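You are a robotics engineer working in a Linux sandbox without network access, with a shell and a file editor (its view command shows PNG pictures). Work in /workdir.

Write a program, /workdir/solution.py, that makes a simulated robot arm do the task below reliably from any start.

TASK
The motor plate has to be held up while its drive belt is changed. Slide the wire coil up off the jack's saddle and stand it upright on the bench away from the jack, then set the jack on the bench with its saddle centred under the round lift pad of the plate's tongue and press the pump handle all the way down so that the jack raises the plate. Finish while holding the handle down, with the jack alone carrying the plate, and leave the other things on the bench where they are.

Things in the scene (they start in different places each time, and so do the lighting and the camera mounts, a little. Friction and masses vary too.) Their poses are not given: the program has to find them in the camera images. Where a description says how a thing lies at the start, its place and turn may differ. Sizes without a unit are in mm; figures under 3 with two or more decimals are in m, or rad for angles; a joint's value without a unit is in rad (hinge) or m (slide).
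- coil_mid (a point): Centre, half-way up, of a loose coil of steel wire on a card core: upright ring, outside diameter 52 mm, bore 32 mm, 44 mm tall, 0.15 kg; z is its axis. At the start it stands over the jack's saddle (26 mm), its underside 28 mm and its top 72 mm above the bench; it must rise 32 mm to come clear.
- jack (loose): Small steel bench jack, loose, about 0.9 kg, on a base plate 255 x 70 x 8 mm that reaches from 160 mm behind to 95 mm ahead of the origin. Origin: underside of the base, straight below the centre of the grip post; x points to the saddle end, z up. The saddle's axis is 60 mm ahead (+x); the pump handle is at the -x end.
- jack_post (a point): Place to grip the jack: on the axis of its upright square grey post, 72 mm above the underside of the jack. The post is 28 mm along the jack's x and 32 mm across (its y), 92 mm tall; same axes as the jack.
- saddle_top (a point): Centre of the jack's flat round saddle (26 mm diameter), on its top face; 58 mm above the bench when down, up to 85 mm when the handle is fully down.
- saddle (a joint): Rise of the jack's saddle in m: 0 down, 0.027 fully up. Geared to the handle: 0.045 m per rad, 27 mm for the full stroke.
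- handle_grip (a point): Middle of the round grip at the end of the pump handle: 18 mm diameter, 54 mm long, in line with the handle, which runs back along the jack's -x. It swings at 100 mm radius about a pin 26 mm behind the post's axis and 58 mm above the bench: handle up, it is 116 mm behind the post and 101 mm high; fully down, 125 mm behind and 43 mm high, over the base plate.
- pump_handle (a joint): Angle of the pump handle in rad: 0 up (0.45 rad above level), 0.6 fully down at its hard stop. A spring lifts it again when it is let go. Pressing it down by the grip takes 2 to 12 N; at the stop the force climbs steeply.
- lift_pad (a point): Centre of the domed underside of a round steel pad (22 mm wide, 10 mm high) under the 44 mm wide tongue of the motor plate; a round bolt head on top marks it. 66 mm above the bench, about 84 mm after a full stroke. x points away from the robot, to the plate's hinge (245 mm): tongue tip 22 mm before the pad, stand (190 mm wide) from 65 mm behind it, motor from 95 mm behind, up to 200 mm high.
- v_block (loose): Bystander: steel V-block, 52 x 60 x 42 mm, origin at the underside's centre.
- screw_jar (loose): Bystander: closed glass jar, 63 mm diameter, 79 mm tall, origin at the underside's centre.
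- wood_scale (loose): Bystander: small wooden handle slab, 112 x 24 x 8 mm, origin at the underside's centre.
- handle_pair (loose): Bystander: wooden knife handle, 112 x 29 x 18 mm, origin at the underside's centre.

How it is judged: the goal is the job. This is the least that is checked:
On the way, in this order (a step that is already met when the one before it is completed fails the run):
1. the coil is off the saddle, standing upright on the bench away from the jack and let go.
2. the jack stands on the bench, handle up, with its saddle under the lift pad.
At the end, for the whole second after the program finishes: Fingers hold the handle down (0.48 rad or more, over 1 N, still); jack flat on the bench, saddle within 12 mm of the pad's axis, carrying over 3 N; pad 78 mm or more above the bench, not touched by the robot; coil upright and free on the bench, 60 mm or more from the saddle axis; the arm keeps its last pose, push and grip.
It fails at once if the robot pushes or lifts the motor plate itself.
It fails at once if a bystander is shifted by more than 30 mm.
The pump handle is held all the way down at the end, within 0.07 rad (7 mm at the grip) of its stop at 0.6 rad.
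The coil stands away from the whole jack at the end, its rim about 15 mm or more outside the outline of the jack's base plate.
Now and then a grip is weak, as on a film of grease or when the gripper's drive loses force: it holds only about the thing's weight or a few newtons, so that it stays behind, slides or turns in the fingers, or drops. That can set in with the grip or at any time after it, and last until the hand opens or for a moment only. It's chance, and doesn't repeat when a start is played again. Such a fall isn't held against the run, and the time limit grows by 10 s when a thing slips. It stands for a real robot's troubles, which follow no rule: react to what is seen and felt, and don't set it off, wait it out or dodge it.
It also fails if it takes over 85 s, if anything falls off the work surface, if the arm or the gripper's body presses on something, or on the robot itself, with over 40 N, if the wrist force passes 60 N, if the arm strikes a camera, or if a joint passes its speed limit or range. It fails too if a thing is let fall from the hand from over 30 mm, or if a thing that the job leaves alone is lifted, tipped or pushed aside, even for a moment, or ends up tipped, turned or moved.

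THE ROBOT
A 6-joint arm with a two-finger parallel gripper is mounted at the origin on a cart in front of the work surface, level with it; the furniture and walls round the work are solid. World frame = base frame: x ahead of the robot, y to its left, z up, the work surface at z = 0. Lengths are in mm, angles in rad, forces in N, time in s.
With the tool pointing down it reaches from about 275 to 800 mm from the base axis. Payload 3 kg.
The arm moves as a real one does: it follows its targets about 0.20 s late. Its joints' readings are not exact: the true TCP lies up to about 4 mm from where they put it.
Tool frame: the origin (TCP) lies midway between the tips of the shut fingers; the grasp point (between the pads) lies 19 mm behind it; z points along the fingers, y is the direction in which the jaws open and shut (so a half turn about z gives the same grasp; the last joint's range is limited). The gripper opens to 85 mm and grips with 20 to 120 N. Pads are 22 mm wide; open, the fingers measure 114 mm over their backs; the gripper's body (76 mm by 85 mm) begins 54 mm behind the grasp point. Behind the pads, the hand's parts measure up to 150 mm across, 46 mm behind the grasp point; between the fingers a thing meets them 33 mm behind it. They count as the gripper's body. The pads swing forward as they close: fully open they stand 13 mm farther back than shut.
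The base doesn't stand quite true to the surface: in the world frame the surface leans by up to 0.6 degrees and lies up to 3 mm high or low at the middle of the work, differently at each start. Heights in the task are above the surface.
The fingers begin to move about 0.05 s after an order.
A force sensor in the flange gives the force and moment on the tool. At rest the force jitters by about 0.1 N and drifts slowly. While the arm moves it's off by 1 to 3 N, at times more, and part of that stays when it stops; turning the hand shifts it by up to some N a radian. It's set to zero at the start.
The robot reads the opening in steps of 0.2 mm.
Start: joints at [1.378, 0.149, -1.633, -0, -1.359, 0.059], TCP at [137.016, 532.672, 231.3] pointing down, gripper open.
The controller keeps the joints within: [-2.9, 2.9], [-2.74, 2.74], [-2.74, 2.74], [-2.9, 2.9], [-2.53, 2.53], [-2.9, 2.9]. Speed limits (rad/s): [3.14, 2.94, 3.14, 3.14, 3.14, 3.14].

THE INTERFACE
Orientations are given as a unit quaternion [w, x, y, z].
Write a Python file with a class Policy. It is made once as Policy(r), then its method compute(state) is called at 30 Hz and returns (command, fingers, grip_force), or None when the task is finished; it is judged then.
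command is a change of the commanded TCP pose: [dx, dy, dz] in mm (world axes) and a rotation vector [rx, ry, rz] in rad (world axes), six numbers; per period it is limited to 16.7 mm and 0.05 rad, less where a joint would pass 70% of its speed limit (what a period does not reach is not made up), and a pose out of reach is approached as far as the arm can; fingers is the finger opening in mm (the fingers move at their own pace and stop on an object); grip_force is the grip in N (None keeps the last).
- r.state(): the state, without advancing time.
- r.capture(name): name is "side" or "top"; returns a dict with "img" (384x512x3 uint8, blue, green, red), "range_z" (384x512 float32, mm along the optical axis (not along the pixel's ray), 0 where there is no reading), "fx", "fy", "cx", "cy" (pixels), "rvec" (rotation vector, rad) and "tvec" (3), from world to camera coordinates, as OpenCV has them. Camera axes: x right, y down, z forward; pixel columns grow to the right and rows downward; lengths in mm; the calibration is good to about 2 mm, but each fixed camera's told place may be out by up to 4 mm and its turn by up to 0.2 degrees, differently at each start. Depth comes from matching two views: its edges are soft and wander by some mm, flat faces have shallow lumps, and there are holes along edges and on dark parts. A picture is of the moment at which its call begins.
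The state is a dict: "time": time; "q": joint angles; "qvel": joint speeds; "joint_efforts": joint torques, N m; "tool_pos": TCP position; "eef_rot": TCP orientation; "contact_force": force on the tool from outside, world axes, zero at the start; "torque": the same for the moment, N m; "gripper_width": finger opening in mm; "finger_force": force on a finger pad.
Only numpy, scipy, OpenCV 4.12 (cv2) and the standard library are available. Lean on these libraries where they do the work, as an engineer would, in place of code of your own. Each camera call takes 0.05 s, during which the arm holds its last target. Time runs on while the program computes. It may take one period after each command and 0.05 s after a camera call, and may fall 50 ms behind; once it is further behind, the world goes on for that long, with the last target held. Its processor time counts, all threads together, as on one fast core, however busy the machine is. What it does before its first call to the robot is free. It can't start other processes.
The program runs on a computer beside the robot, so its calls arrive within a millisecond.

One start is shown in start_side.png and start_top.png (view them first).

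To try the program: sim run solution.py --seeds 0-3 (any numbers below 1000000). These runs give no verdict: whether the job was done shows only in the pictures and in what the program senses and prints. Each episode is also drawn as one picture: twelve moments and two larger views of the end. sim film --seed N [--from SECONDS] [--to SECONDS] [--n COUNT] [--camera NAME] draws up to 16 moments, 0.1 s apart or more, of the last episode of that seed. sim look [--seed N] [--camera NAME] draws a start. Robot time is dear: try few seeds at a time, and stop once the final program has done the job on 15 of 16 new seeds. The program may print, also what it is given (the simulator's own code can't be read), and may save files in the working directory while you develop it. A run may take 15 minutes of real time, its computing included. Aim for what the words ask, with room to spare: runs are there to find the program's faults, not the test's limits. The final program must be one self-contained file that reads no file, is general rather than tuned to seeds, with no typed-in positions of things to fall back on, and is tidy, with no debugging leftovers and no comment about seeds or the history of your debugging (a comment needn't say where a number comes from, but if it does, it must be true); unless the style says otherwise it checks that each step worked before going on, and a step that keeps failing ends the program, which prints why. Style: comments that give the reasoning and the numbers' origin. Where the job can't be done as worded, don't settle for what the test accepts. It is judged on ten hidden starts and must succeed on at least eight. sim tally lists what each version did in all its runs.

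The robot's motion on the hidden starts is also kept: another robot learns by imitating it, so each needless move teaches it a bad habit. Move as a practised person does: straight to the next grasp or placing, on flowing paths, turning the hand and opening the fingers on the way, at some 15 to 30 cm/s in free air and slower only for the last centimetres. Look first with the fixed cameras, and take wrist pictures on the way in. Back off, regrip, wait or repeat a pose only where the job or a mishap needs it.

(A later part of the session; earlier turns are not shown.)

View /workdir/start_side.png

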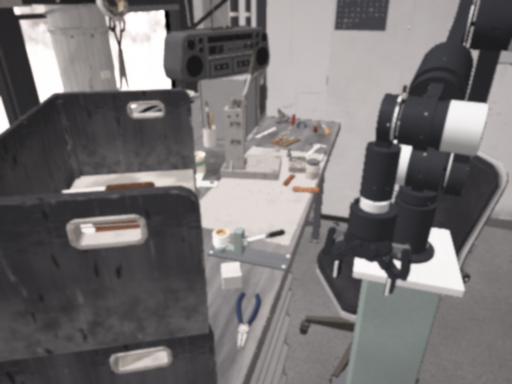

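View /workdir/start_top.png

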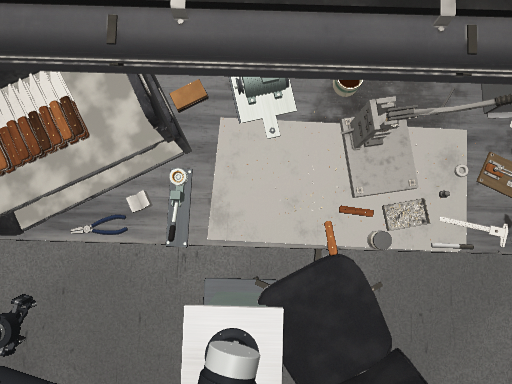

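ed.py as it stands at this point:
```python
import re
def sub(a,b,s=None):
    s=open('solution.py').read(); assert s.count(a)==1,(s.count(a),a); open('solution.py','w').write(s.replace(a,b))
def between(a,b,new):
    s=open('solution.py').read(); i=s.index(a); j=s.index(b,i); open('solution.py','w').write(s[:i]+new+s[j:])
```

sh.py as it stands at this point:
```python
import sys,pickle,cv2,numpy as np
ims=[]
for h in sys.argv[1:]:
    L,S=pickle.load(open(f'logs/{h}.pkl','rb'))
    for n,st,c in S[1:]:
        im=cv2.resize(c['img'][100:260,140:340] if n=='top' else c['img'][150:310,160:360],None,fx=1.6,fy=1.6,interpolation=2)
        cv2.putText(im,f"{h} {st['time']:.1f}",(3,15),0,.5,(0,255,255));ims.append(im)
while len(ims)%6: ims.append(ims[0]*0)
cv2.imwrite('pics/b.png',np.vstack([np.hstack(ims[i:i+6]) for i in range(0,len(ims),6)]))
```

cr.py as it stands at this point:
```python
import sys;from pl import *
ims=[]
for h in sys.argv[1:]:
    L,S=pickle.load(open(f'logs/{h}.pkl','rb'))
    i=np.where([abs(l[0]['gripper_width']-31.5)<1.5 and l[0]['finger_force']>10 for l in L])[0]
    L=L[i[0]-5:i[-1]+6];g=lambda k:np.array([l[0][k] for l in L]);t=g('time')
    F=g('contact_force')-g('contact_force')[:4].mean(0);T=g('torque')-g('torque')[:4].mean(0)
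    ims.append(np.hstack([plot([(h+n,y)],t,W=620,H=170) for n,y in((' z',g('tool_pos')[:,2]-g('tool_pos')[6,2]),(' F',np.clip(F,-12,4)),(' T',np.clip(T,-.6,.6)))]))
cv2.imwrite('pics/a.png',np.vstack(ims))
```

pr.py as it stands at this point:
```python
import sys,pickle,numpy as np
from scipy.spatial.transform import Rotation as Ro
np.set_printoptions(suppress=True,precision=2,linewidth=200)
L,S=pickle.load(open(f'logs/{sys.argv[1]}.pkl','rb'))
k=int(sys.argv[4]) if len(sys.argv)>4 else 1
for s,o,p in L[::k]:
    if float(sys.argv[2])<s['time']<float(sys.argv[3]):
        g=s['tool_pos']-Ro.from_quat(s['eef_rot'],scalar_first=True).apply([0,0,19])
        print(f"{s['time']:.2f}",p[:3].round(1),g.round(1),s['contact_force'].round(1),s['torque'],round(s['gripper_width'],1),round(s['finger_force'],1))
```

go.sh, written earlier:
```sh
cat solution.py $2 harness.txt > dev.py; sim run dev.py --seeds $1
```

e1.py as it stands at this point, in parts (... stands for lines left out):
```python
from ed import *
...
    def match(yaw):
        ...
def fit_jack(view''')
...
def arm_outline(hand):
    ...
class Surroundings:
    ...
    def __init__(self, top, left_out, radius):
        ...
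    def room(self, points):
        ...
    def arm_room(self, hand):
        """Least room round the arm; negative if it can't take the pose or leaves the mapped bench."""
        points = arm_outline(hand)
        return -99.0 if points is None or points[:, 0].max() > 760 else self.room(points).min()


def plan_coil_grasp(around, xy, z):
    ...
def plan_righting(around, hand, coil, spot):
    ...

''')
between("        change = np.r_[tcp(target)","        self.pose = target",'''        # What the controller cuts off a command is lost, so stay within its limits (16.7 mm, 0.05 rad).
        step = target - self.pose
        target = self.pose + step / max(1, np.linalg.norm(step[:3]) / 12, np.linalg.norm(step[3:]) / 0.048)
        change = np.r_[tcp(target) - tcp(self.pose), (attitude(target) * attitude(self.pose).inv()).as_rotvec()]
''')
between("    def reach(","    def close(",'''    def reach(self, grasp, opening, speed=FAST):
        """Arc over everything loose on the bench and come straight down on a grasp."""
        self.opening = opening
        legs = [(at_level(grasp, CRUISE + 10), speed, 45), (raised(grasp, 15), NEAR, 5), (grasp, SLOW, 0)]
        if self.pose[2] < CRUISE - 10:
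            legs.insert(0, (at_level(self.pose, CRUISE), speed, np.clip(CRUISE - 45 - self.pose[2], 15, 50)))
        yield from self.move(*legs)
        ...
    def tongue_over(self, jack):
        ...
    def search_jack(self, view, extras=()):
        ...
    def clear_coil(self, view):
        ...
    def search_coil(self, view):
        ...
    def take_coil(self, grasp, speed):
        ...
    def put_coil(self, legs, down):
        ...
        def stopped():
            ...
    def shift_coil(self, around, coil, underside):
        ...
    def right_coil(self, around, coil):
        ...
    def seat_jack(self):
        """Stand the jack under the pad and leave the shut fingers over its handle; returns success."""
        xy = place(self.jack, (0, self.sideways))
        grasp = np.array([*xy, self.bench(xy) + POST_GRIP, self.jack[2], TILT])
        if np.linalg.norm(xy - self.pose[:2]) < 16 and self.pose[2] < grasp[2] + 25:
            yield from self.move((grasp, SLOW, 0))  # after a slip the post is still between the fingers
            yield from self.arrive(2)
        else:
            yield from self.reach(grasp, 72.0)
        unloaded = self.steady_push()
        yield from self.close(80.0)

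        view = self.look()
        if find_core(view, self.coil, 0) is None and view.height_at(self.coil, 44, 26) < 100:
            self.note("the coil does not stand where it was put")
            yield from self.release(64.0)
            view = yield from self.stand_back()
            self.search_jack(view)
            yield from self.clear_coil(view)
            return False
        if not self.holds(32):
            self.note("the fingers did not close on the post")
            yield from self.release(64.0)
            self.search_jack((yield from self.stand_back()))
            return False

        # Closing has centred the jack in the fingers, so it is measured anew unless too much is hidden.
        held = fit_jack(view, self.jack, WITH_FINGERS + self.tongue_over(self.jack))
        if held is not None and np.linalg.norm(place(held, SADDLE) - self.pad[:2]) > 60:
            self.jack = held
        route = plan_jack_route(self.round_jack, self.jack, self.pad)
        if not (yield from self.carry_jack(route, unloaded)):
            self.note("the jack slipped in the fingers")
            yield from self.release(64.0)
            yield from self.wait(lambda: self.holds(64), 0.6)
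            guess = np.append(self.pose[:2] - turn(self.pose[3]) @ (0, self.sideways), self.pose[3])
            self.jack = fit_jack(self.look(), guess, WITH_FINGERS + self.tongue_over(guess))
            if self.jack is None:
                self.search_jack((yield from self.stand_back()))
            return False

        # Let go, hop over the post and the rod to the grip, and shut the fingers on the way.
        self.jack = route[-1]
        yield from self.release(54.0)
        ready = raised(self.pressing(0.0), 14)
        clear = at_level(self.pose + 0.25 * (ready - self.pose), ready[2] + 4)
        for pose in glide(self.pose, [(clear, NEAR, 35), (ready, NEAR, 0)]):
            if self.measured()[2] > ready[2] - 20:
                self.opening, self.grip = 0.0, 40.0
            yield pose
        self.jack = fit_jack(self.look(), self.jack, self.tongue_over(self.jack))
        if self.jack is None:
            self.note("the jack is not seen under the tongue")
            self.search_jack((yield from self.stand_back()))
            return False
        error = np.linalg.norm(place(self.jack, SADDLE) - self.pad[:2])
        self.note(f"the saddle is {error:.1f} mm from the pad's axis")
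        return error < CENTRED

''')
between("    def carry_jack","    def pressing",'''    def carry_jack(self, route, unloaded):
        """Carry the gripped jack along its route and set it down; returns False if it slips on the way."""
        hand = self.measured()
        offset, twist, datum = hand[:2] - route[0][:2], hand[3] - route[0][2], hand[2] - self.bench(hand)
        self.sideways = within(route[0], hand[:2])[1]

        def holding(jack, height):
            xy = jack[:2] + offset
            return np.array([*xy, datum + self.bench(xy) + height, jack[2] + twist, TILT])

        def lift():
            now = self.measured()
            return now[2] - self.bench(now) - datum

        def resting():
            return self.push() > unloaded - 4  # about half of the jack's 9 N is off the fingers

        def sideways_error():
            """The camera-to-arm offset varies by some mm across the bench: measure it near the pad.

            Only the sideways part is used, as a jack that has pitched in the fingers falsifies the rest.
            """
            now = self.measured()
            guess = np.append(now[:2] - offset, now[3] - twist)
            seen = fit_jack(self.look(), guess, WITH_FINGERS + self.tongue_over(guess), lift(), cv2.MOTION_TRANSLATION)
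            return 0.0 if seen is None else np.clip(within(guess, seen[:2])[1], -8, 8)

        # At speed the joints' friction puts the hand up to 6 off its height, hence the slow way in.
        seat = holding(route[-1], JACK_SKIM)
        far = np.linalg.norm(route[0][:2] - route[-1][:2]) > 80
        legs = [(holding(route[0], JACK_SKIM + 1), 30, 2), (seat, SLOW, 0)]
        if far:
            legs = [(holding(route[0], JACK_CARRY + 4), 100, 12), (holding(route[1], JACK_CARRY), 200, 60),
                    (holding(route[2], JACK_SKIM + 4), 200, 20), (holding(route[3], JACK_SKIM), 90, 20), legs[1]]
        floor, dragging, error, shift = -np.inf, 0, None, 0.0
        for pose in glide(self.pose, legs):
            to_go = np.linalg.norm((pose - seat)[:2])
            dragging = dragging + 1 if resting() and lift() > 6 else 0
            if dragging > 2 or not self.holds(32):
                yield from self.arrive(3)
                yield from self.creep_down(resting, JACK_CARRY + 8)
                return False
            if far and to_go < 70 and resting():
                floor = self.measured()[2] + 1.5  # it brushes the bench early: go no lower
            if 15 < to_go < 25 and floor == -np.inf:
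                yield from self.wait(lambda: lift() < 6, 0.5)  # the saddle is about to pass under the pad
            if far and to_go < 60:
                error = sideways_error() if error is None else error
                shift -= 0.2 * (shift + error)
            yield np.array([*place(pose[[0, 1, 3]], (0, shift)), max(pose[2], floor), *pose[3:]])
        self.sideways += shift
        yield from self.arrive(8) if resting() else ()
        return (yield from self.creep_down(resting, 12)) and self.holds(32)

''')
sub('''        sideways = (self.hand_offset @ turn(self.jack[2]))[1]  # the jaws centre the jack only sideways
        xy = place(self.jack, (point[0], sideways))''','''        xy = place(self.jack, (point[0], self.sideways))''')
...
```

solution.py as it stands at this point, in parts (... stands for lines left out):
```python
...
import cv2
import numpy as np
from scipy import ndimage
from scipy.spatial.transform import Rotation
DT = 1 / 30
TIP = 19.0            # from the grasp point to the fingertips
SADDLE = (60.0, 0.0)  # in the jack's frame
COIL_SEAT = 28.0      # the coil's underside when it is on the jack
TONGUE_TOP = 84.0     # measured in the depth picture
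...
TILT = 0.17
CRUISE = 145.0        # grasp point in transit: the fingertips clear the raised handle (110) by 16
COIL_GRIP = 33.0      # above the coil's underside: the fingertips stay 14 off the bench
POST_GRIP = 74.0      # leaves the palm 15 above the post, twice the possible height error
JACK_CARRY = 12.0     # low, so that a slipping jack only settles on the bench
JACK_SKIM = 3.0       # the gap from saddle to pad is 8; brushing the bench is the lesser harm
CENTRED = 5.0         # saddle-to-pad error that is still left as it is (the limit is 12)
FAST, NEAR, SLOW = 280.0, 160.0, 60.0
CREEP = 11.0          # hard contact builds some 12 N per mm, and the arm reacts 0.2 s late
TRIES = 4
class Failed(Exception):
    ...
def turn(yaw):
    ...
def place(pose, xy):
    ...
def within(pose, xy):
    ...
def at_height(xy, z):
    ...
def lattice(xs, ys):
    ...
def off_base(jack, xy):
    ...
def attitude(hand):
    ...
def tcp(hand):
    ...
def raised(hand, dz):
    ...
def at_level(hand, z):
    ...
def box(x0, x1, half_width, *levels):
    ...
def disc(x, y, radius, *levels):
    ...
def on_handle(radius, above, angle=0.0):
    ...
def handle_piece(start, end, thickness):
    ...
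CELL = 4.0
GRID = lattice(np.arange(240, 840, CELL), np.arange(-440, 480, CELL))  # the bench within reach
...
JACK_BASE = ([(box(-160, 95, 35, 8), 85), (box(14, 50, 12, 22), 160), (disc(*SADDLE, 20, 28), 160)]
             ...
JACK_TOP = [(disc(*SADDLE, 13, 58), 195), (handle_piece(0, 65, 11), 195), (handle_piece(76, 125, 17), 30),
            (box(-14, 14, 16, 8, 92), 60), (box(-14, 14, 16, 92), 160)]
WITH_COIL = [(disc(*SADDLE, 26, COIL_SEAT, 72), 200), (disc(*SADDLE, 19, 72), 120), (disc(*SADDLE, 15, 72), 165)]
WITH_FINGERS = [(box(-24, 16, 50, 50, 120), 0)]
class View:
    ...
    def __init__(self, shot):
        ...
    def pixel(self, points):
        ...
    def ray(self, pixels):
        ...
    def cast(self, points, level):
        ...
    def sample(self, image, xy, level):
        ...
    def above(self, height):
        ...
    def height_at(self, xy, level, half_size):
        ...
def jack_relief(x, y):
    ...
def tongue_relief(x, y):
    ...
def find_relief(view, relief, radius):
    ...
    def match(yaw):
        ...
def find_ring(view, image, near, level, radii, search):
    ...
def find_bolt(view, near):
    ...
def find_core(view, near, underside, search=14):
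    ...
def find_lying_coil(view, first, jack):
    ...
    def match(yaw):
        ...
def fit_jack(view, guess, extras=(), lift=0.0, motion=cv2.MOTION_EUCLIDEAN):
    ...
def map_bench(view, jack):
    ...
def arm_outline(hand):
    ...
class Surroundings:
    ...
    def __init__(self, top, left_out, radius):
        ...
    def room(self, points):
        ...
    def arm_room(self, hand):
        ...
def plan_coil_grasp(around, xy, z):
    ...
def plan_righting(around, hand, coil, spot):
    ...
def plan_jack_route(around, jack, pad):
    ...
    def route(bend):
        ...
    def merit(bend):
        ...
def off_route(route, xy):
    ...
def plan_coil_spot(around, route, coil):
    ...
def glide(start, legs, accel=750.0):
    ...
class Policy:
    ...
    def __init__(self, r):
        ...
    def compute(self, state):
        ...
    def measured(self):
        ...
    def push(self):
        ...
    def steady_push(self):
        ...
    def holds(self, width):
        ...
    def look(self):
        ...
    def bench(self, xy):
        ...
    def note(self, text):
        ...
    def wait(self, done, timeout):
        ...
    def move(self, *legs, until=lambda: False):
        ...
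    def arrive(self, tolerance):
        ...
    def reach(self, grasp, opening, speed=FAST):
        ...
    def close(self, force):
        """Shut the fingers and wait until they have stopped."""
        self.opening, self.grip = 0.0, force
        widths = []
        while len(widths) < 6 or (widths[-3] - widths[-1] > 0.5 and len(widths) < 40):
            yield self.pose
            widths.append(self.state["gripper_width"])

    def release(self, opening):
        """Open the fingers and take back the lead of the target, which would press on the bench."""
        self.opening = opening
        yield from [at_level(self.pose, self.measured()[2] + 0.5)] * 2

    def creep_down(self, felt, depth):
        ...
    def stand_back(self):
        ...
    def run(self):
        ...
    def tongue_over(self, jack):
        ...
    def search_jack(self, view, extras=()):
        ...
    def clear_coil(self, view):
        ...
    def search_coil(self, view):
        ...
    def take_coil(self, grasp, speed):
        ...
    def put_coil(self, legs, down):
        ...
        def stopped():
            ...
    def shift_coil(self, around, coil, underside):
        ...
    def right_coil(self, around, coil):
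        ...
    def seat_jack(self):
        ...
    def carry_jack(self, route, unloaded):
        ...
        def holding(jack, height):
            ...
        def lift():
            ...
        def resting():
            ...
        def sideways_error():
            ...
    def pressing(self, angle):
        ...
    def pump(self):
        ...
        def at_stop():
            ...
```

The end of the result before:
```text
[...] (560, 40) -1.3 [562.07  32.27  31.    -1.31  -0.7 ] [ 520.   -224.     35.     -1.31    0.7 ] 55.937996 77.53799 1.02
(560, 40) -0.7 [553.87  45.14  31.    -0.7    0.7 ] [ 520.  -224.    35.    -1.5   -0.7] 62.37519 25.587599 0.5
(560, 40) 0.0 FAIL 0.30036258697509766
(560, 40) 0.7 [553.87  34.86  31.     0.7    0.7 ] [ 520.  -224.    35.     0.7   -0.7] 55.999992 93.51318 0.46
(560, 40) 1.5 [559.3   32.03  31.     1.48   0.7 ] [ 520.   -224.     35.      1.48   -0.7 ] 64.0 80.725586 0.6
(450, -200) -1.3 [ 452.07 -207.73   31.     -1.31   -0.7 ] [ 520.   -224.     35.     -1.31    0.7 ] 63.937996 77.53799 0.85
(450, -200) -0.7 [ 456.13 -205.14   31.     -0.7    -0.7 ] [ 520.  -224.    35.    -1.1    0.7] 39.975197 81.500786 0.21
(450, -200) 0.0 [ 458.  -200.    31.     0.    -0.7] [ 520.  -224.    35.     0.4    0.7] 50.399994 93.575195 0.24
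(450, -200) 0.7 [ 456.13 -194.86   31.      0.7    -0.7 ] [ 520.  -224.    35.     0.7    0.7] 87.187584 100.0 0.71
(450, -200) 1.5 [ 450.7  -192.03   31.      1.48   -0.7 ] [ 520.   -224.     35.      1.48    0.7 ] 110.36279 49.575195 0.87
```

```bash
cd /workdir; cat > e1.py <<'E'
from ed import *
sub('''        return -99.0 if points is None or points[:, 0].max() > 760 else self.room(points).min()
''','''        if points is None or points[:, 0].max() > 760:  # further out the lamp hides the bench
            return -99.0
        return self.room(at_height(points[:, :2], np.maximum(points[:, 2] - 10, 10))).min()
''')
sub('''        yield from self.arrive(8) if resting() else ()
        return (yield from self.creep_down(resting, 12)) and self.holds(32)
''','''        yield from self.creep_down(resting, 12)
        yield at_level(self.pose, self.measured()[2])
        yield from self.arrive(1.5)  # if it has landed early, the lagging arm slides it home
        return self.holds(32)
''')
E
python3 e1.py; sh go.sh 2-5 fault.txt; python3 sh.py b7ad3f 68cf4b c16e63 a9698b
```

View /workdir/pics/b.png

```text
seed 2: ran (31.49 s, 0.28 s of it while the program computed)
  peaks (forces smoothed over 0.04 s; joint_speed as a share of its limit): {'wrist_N': 30.74, 'joint_speed': 0.29}
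  printed:
    FAULT mid 5.1
      5.4 s  the coil slipped out of the fingers
      7.3 s  the coil lies on its side
     27.4 s  the saddle is 3.1 mm from the pad's axis
     30.0 s  the handle is held with 29 N and the plate has risen 20 mm
    log b7ad3f
seed 3: ran (30.59 s, 0.38 s of it while the program computed)
  peaks (forces smoothed over 0.04 s; joint_speed as a share of its limit): {'wrist_N': 29.13, 'joint_speed': 0.32}
  printed:
    FAULT edge 4.5917
      4.9 s  the coil slipped out of the fingers
      6.5 s  the coil lies on its side
     26.3 s  the saddle is 1.1 mm from the pad's axis
     29.1 s  the handle is held with 28 N and the plate has risen 21 mm
    log 68cf4b
seed 4: ran (21.9 s, 0.17 s of it while the program computed)
  peaks (forces smoothed over 0.04 s; joint_speed as a share of its limit): {'wrist_N': 39.68, 'joint_speed': 0.42}
  printed:
    FAULT jstay 10.1333
     11.2 s  the jack slipped in the fingers
     17.9 s  the saddle is 1.2 mm from the pad's axis
     20.4 s  the handle is held with 26 N and the plate has risen 20 mm
    log c16e63
seed 5: ran (20.52 s, 0.16 s of it while the program computed)
  peaks (forces smoothed over 0.04 s; joint_speed as a share of its limit): {'wrist_N': 27.9, 'joint_speed': 0.42}
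  printed:
    FAULT jmid 11.0083
     11.7 s  the jack slipped in the fingers
     16.4 s  the saddle is 1.9 mm from the pad's axis
     19.1 s  the handle is held with 27 N and the plate has risen 21 mm
    log a9698b
seed 2 drawn, picture: /workdir/pics/film_28_2.png
seed 3 drawn, picture: /workdir/pics/film_28_3.png
seed 4 drawn, picture: /workdir/pics/film_28_4.png
seed 5 drawn, picture: /workdir/pics/film_28_5.png
4 run
```

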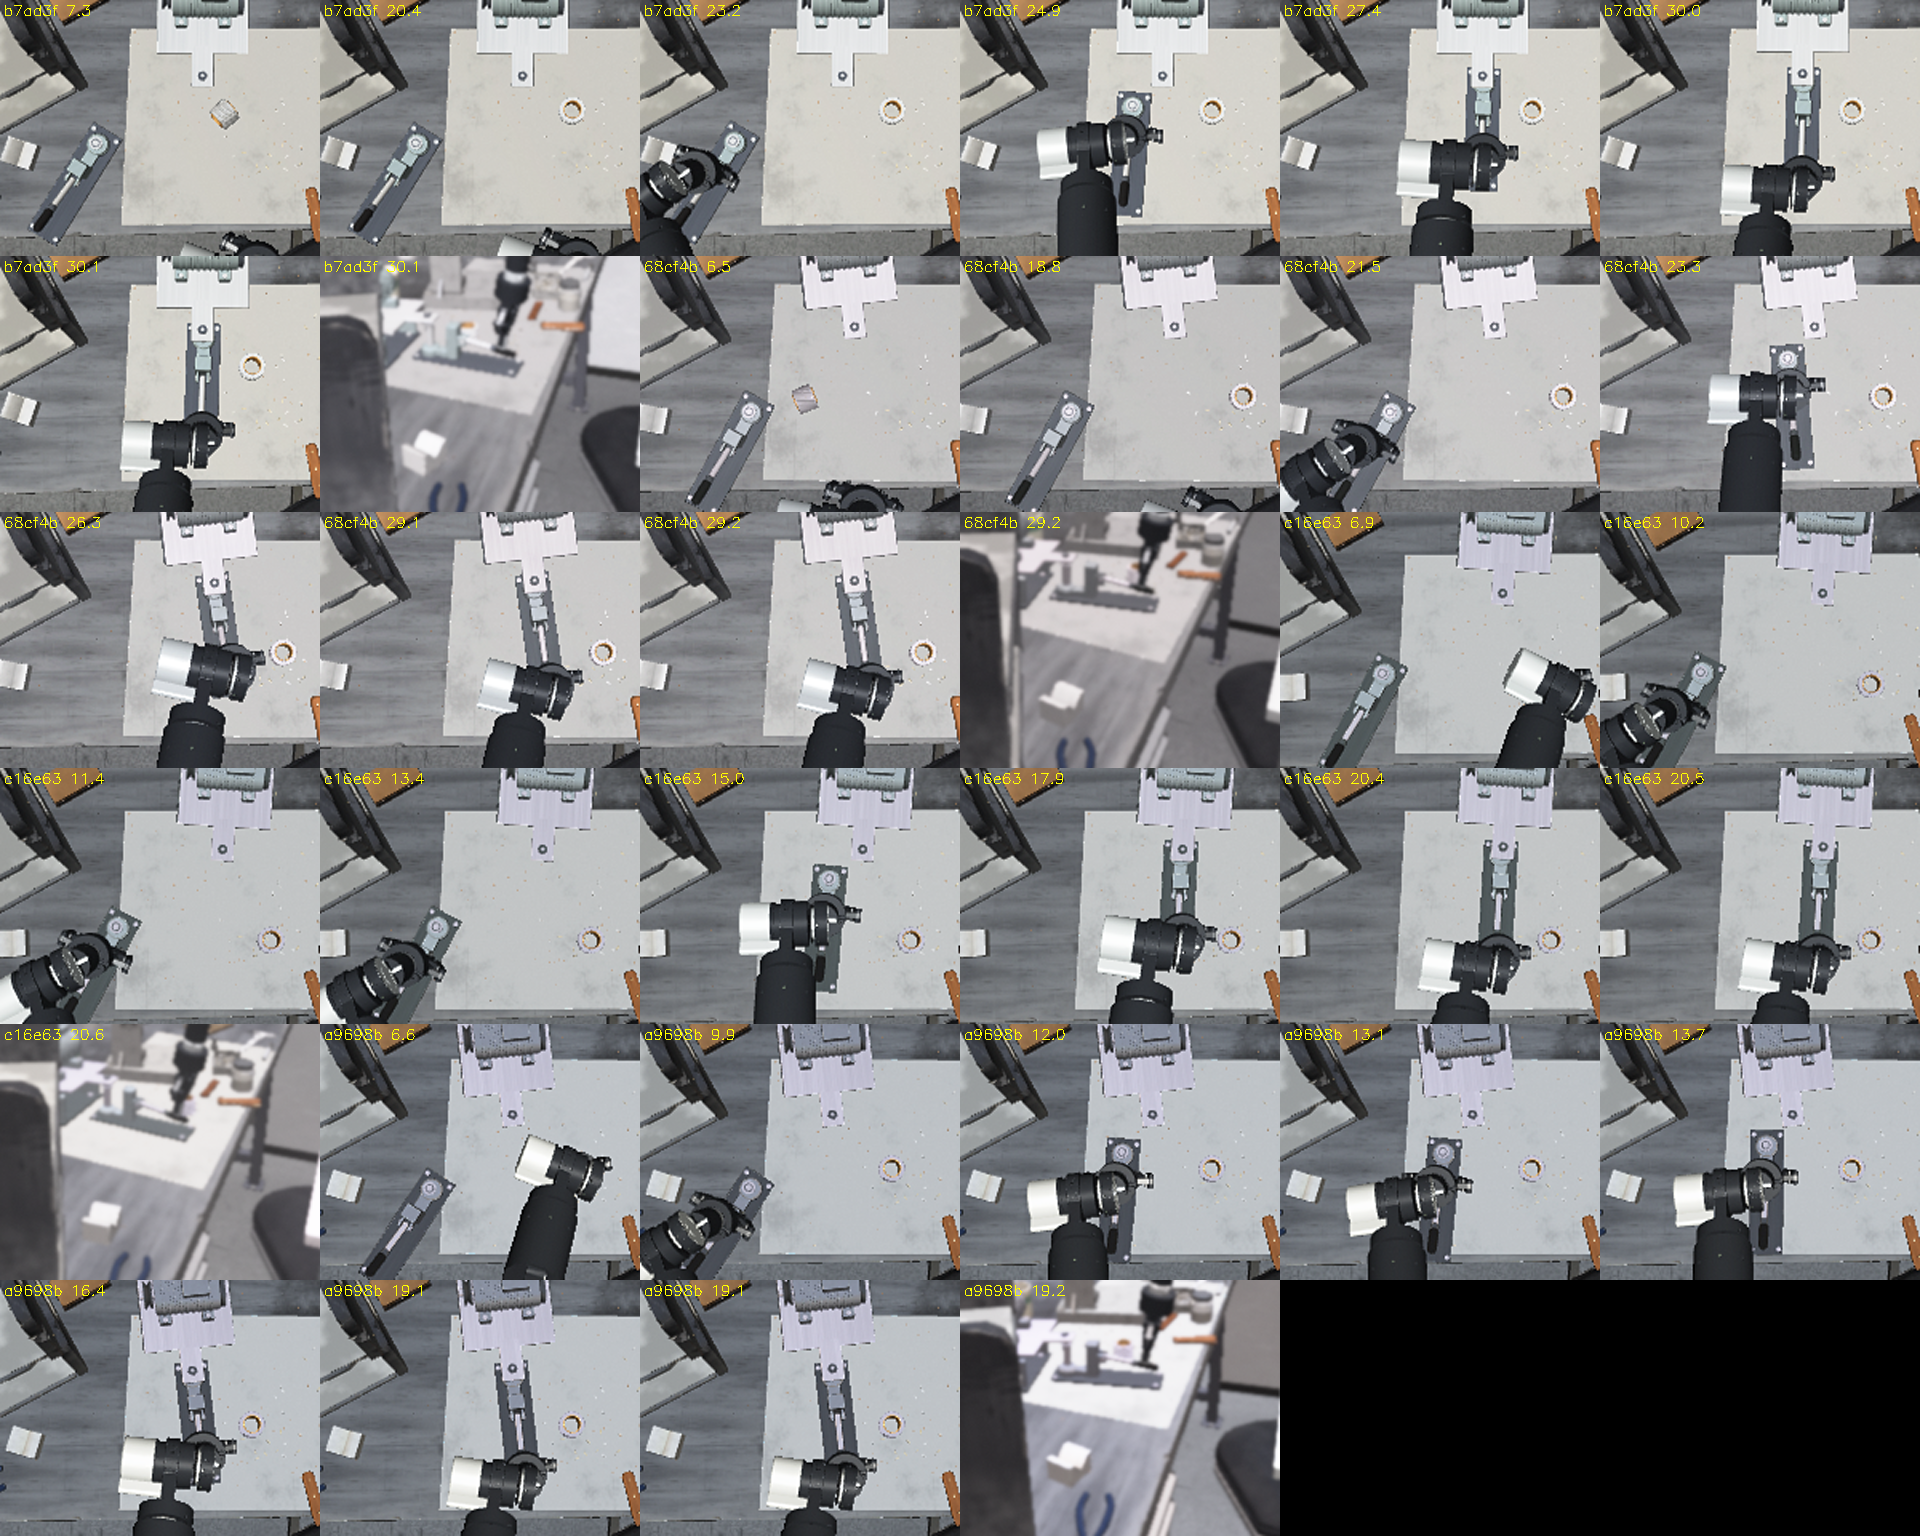

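```bash
cd /workdir; python3 pl.py c16e63 9.5 20.5; sim film --seed 3 --from 8 --to 17 --n 12 --camera side; ls -t pics | head -3
```

View /workdir/pics/a.png

```text
picture: /workdir/pics/part_1_3.png
part_1_3.png
b.png
a.png
```

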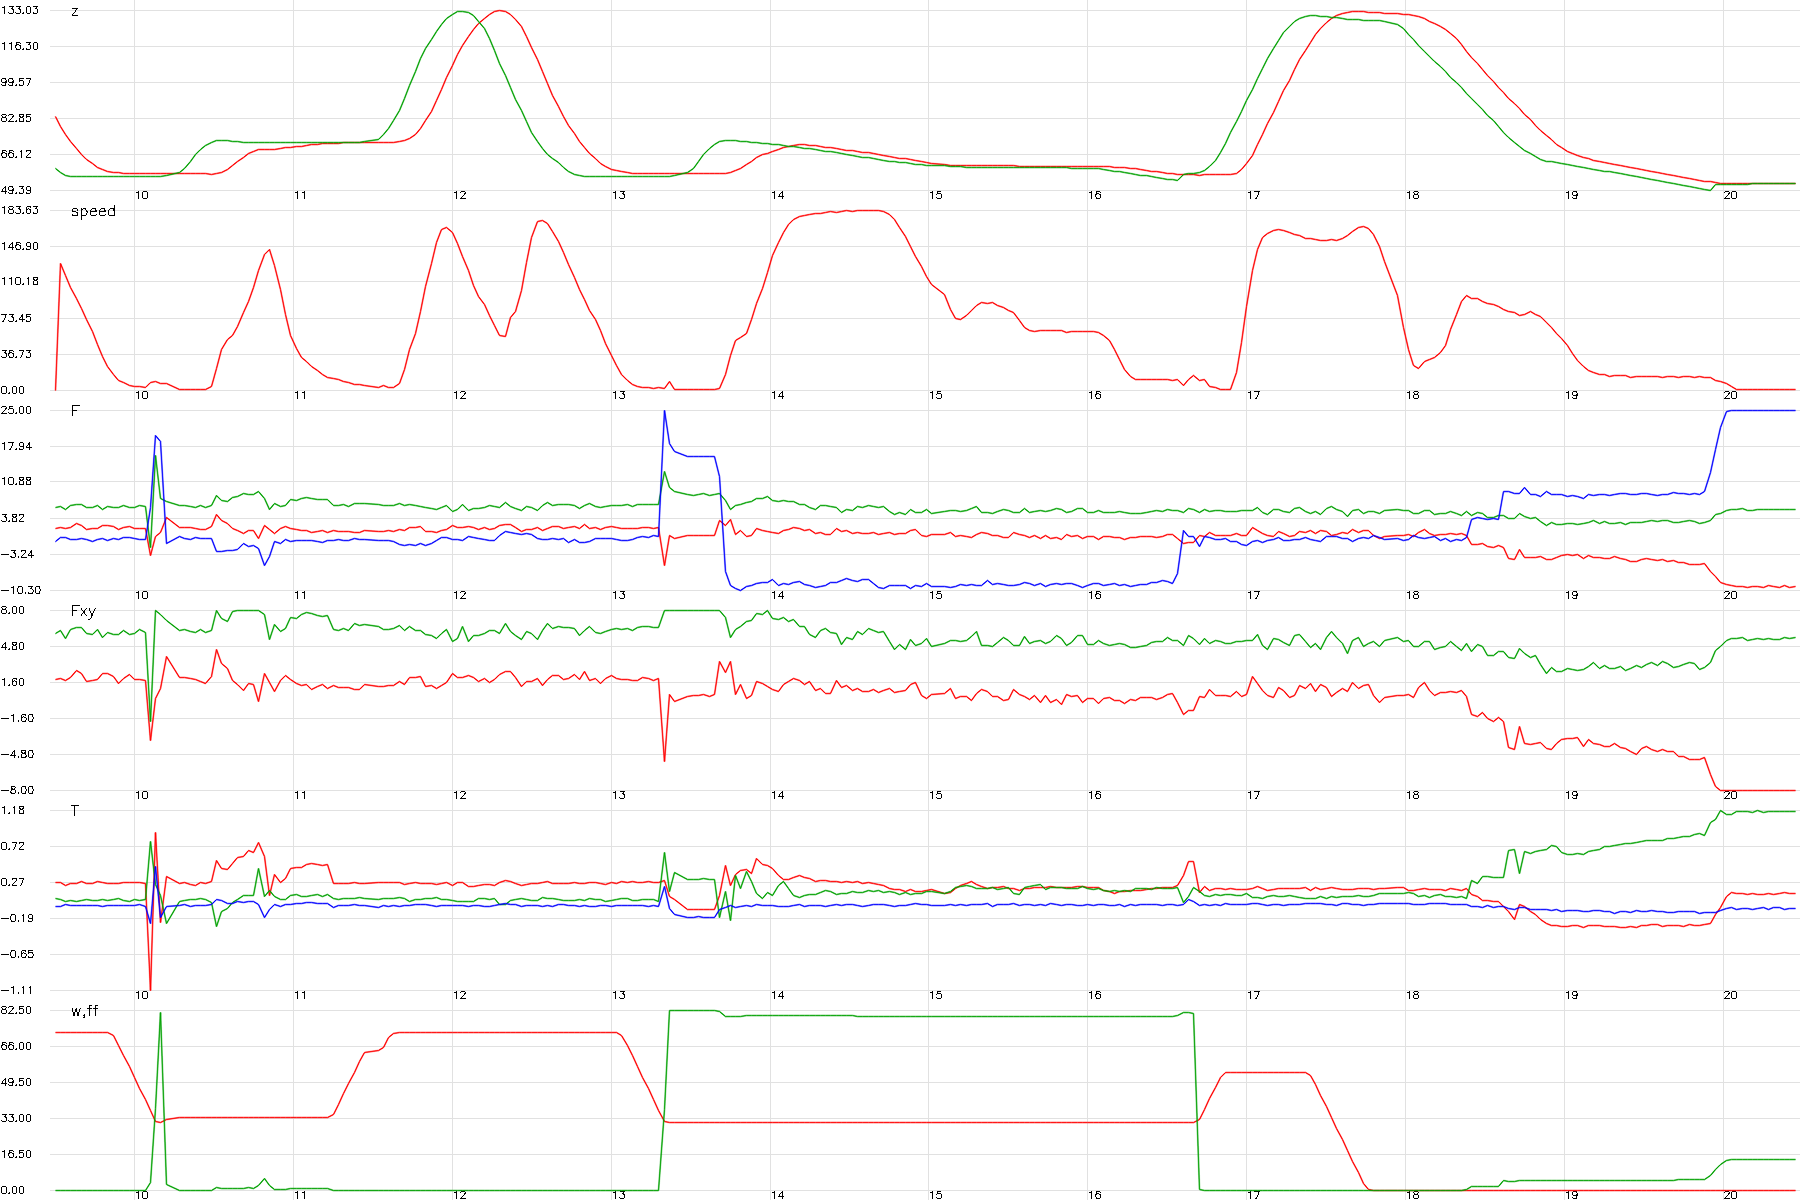

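```bash
cd /workdir; cat > e1.py <<'E'
from ed import *
between("    def close(","    def release(",'''    def close(self, force, gently_from=0.0):
        """Shut the fingers, at half their speed below the opening `gently_from`, until they have stopped."""
        self.opening, self.grip = gently_from, force
        widths = []
        while len(widths) < 6 or (widths[-3] - widths[-1] > 0.5 and len(widths) < 45):
            yield self.pose
            widths.append(self.state["gripper_width"])
            if widths[-1] < gently_from + 12:
                self.opening = max(self.opening - 75 * DT, 0.0)
        self.opening = 0.0

''')
sub("yield from self.close(80.0)","yield from self.close(80.0, 46.0)  # at full speed the pads strike the post with up to 40 N")
sub('''        if np.linalg.norm(xy - self.pose[:2]) < 16 and self.pose[2] < grasp[2] + 25:
            yield from self.move((grasp, SLOW, 0))  # after a slip the post is still between the fingers
''','''        if (abs(within(self.pose[[0, 1, 3]], xy)) < (45, 12)).all() and self.pose[2] < grasp[2] + 25:
            yield from self.move((grasp, SLOW, 0))  # after a slip the fingers are still astride the jack
''')
E
python3 e1.py; sh go.sh 101; sh go.sh 7;  python3 cr.py 973f35 5a2c75; python3 pr.py 5a2c75 9.5 10.4
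```

View /workdir/pics/a.png

View /workdir/pics/part_1_3.png

```text
seed 101: ran (20.16 s, 0.19 s of it while the program computed)
  peaks (forces smoothed over 0.04 s; joint_speed as a share of its limit): {'wrist_N': 27.58, 'joint_speed': 0.33}
  printed:
     15.9 s  the saddle is 1.1 mm from the pad's axis
     18.7 s  the handle is held with 26 N and the plate has risen 19 mm
    log 973f35
seed 101 drawn, picture: /workdir/pics/film_29_101.png
1 run
seed 7: ran (18.02 s, 0.09 s of it while the program computed)
  peaks (forces smoothed over 0.04 s; joint_speed as a share of its limit): {'wrist_N': 36.35, 'joint_speed': 0.38}
  printed:
     14.1 s  the saddle is 0.2 mm from the pad's axis
     16.6 s  the handle is held with 27 N and the plate has risen 18 mm
    log 5a2c75
seed 7 drawn, picture: /workdir/pics/film_30_7.png
1 run
9.53 [452.5 175.4  74. ] [452.8 174.8  77. ] [-1.6 -3.6  0.4] [-0.06  0.14 -0.04] 72.0 0.0
9.56 [452.5 175.4  74. ] [452.7 175.   76.3] [-1.  -3.   0.3] [-0.06  0.12 -0.04] 72.0 0.0
9.59 [452.5 175.4  74. ] [452.7 175.2  75.9] [-1.1 -2.7  0.2] [-0.04  0.11 -0.03] 70.6 0.0
9.62 [452.5 175.4  74. ] [452.7 175.3  75.6] [-1.3 -3.1  0.5] [-0.04  0.13 -0.04] 66.3 0.0
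9.66 [452.5 175.4  74. ] [452.7 175.5  75.5] [-1.  -3.2  0.9] [-0.05  0.13 -0.04] 61.5 0.0
9.69 [452.5 175.4  74. ] [452.7 175.6  75.4] [-1.2 -3.4  0.9] [-0.05  0.13 -0.04] 56.5 0.0
9.72 [452.5 175.4  74. ] [452.7 175.7  75.3] [-1.4 -3.5  0.7] [-0.07  0.14 -0.04] 51.5 0.0
9.76 [452.5 175.4  74. ] [452.7 175.7  75.2] [-1.4 -3.6  0.7] [-0.06  0.14 -0.04] 46.5 0.0
9.79 [452.5 175.4  74. ] [452.7 175.8  75.1] [-1.1 -3.5  0.4] [-0.06  0.14 -0.03] 42.4 0.0
9.82 [452.5 175.4  74. ] [452.7 175.8  75.1] [-1.1 -3.6  0.8] [-0.05  0.13 -0.04] 39.7 0.0
9.86 [452.5 175.4  74. ] [452.7 175.8  75. ] [-1.  -3.3  0.8] [-0.06  0.12 -0.06] 37.2 0.0
9.89 [452.5 175.4  74. ] [452.6 175.8  74.9] [-1.  -3.6  0.9] [-0.07  0.12 -0.05] 34.7 0.0
9.93 [452.5 175.4  74. ] [452.7 175.9  74.9] [-3.7  5.8  6.4] [1.77 0.37 0.24] 32.2 4.4
9.96 [452.5 175.4  74. ] [452.9 176.   75.1] [-5.2 -5.2 18.7] [ 0.2   0.44 -0.09] 31.1 77.6
9.99 [452.5 175.4  74. ] [452.9 175.9  75.1] [-5.2 -3.3 22.2] [ 0.64  0.26 -0.02] 31.1 78.3
10.03 [452.5 175.4  74.5] [452.9 175.9  75.1] [-5.8 -2.9 22.9] [0.87 0.35 0.01] 31.1 78.3
10.11 [452.5 175.5  75.7] [452.9 175.9  75.1] [-5.8 -2.9 22.9] [0.87 0.35 0.02] 31.1 78.3
10.14 [452.6 175.5  77.7] [452.9 175.9  75.1] [-6.1 -2.9 22.9] [0.88 0.37 0.02] 31.1 78.3
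10.18 [452.7 175.5  80.6] [452.9 175.9  75.1] [-5.9 -3.  22.8] [0.87 0.37 0.01] 31.1 78.3
10.21 [453.  175.1  84. ] [452.9 175.9  75.1] [-6.1 -2.8 22.9] [0.87 0.36 0.02] 31.1 78.3
10.24 [453.5 174.   86.6] [452.9 175.9  75.1] [-5.7 -3.  23. ] [0.89 0.35 0.02] 31.1 78.3
10.28 [454.1 172.5  88.4] [452.9 175.9  75.1] [-5.7 -2.8 22.9] [0.87 0.36 0.  ] 31.1 78.3
10.31 [455.  170.3  89.7] [452.9 175.9  75.1] [-2.2 -1.7 13.9] [1.   0.01 0.05] 31.1 77.8
10.34 [456.1 167.4  90.4] [452.5 175.7  75.2] [-0.1 -2.3 -6. ] [ 0.27  0.14 -0.08] 31.1 79.4
10.38 [457.6 163.6  90.3] [451.6 175.   75.7] [-0.1 -2.6 -9.1] [ 0.1  -0.19 -0.03] 31.1 79.7
```

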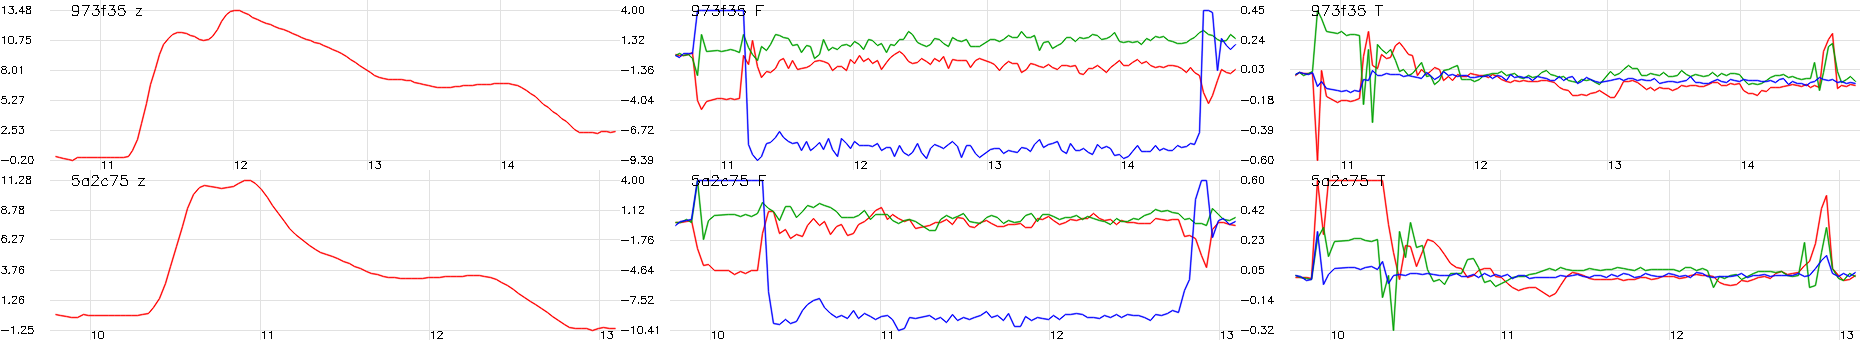

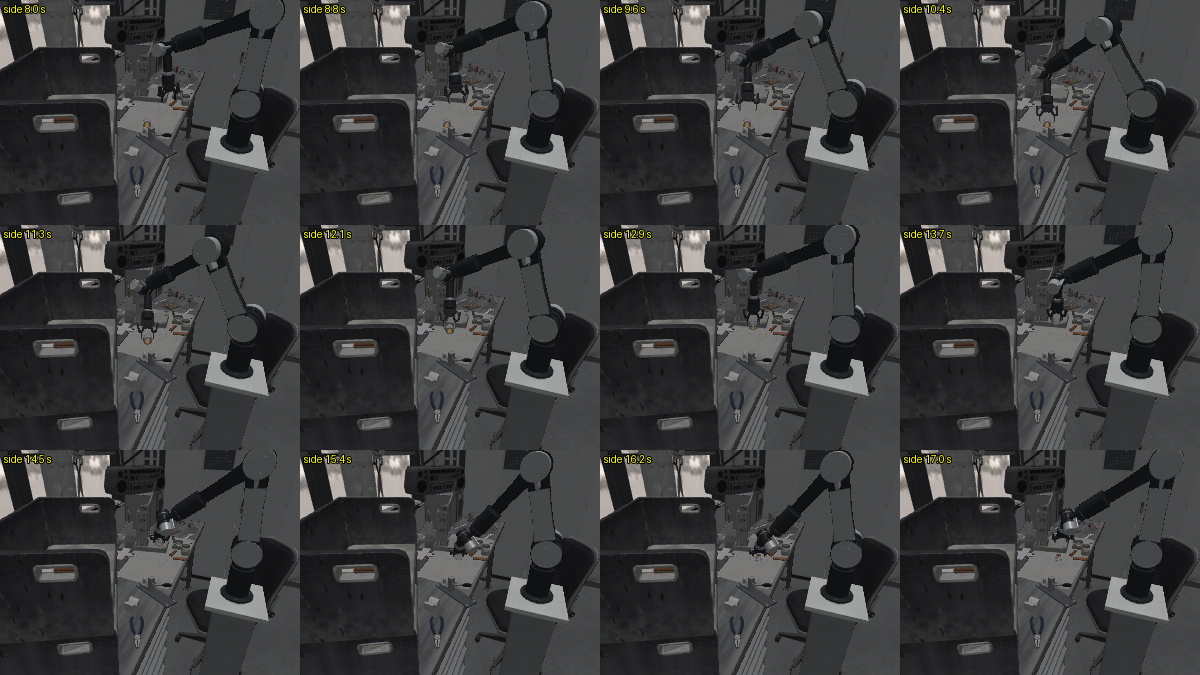

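```bash
cd /workdir; python3 pl.py 5a2c75; python3 pr.py 5a2c75 12.6 13.2; python3 pr.py 5a2c75 3.4 4.6 2
```

View /workdir/pics/a.png

```text
12.62 [531.9  -9.1  73.2] [531.2  -8.8  75.9] [-0.8 -2.3 -8.2] [-0.03  0.16 -0.03] 31.1 79.8
12.66 [531.9  -9.1  72.8] [531.1  -8.8  75.6] [-0.8 -2.6 -8.3] [-0.02  0.16 -0.03] 31.1 79.8
12.69 [531.9  -9.1  72.4] [531.   -8.8  75.3] [-1.  -2.5 -8.1] [-0.04  0.14 -0.03] 31.1 79.8
12.72 [531.9  -9.1  72.1] [530.9  -8.8  75. ] [-0.8 -2.7 -7.8] [-0.03  0.14 -0.03] 31.1 79.8
12.76 [531.9  -9.1  71.7] [530.7  -8.8  74.7] [-0.8 -2.7 -8. ] [-0.03  0.14 -0.02] 31.1 79.8
12.79 [531.9  -9.1  71.3] [530.6  -8.8  74.3] [-2.5 -3.3 -5.9] [ 0.02  0.34 -0.04] 31.1 79.8
12.82 [531.9  -9.1  71. ] [530.9  -8.8  74.1] [-2.4 -3.2 -4.8] [ 0.04  0.07 -0.03] 31.1 80.1
12.86 [531.9  -9.1  74. ] [531.4  -8.8  74. ] [-2.7 -3.7  2.8] [0.15 0.08 0.01] 31.1 81.1
12.89 [531.9  -9.1  74.5] [531.9  -8.8  74. ] [-4.4 -3.7  9.3] [0.37 0.28 0.06] 31.1 81.9
12.93 [531.9  -9.1  74.5] [532.2  -8.8  74. ] [-5.4 -3.8 12.4] [0.44 0.44 0.09] 31.1 82.3
12.96 [531.7  -9.1  75.1] [532.2  -8.7  73.8] [-1.8 -2.3 -0.8] [-0.    0.18 -0.02] 32.5 0.0
12.99 [531.3  -9.1  76.1] [532.4  -8.7  74. ] [-1.1 -2.8  0.8] [-0.04  0.12 -0.04] 37.0 0.0
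13.03 [530.6  -9.1  78. ] [532.4  -8.7  74. ] [-1.2 -3.3  1. ] [-0.07  0.11 -0.02] 42.0 0.0
13.06 [529.6  -9.1  80.7] [532.3  -8.7  74. ] [-1.3 -3.4  0.4] [-0.07  0.15 -0.04] 46.8 0.0
13.09 [528.4  -9.1  84.3] [532.3  -8.7  74. ] [-1.5 -3.1  0.7] [-0.04  0.13 -0.02] 51.8 0.0
13.12 [526.8  -9.1  88.6] [532.3  -8.7  74. ] [-1.2 -3.1  0.6] [-0.06  0.13 -0.03] 53.8 0.0
13.16 [525.   -9.1  93.5] [532.4  -8.7  74. ] [-1.  -3.3 -0.2] [-0.06  0.14 -0.03] 54.0 0.0
13.19 [523.2  -9.1  98.5] [532.2  -8.7  74.8] [-0.6 -3.6 -0.7] [-0.07  0.12 -0.03] 54.0 0.0
3.41 [516.2 177.   61.5] [516.1 177.5  62.5] [-0.7 -1.   0.1] [-0.09  0.1  -0.  ] 62.2 0.0
3.48 [516.2 177.   61.5] [515.9 177.5  62.2] [-0.3  1.8  5.5] [ 0.37 -0.16 -0.24] 52.2 2.1
3.54 [516.2 177.   61.5] [516.  177.4  62.2] [ 0.5  0.2 12.9] [ 0.39 -0.15 -0.13] 51.1 21.9
3.61 [516.2 177.   63.2] [516.  177.4  62.2] [ 0.5 -0.1 12.4] [ 0.33 -0.17 -0.13] 51.1 21.9
3.67 [516.2 177.   68.2] [516.  177.4  62.2] [ 0.4 -0.1 12.4] [ 0.34 -0.17 -0.14] 51.1 21.9
3.74 [516.2 177.   76.5] [516.  177.4  62.2] [ 0.4  0.2 12.4] [ 0.34 -0.18 -0.13] 51.1 21.9
3.81 [516.2 177.   87.1] [516.  177.4  62.2] [ 0.9  0.  10.8] [ 0.3  -0.22 -0.13] 51.1 21.9
3.88 [516.2 177.   97.8] [514.6 177.1  63.5] [ 0.9 -0.7 -1.3] [-0.08 -0.   -0.03] 50.8 23.4
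3.94 [516.2 177.  108.4] [511.5 176.5  68.1] [ 0.5 -2.5 -2.2] [-0.21 -0.04 -0.02] 50.8 23.5
4.01 [516.2 176.8 118.8] [510.4 176.7  77.4] [ 0.7 -1.4 -2.3] [-0.16 -0.06 -0.02] 50.8 23.5
4.08 [516.2 174.5 126.2] [512.  177.   89.8] [-0.  -1.1 -1.6] [-0.13  0.08  0.  ] 50.8 23.6
4.14 [516.2 169.9 130.8] [513.7 177.3 102.3] [-0.7 -2.1 -0.5] [-0.12  0.07  0.  ] 50.8 23.6
4.21 [516.3 162.6 133.1] [514.7 176.8 112.9] [-0.4 -1.6 -1.3] [-0.1   0.08  0.01] 50.8 23.6
4.28 [516.5 151.8 133.4] [515.3 174.4 121.4] [ 0.4 -1.  -0.9] [-0.09  0.08  0.  ] 50.8 23.6
4.34 [516.7 137.9 133.7] [515.8 170.1 127.3] [-0.6 -0.8 -1.4] [-0.11  0.15  0.01] 50.8 23.6
4.41 [516.9 120.9 133.9] [517.5 163.4 131.9] [-0.1 -1.1 -0.8] [-0.08  0.12  0.01] 50.8 23.5
4.47 [517.1 103.1 134.2] [520.  154.  135.7] [ 1.2 -0.1 -0.9] [-0.06  0.04 -0.  ] 50.8 23.6
4.54 [517.3  85.3 134.5] [520.8 140.9 137. ] [-0.  -0.7 -0.2] [-0.07  0.1  -0.  ] 50.8 23.5
```

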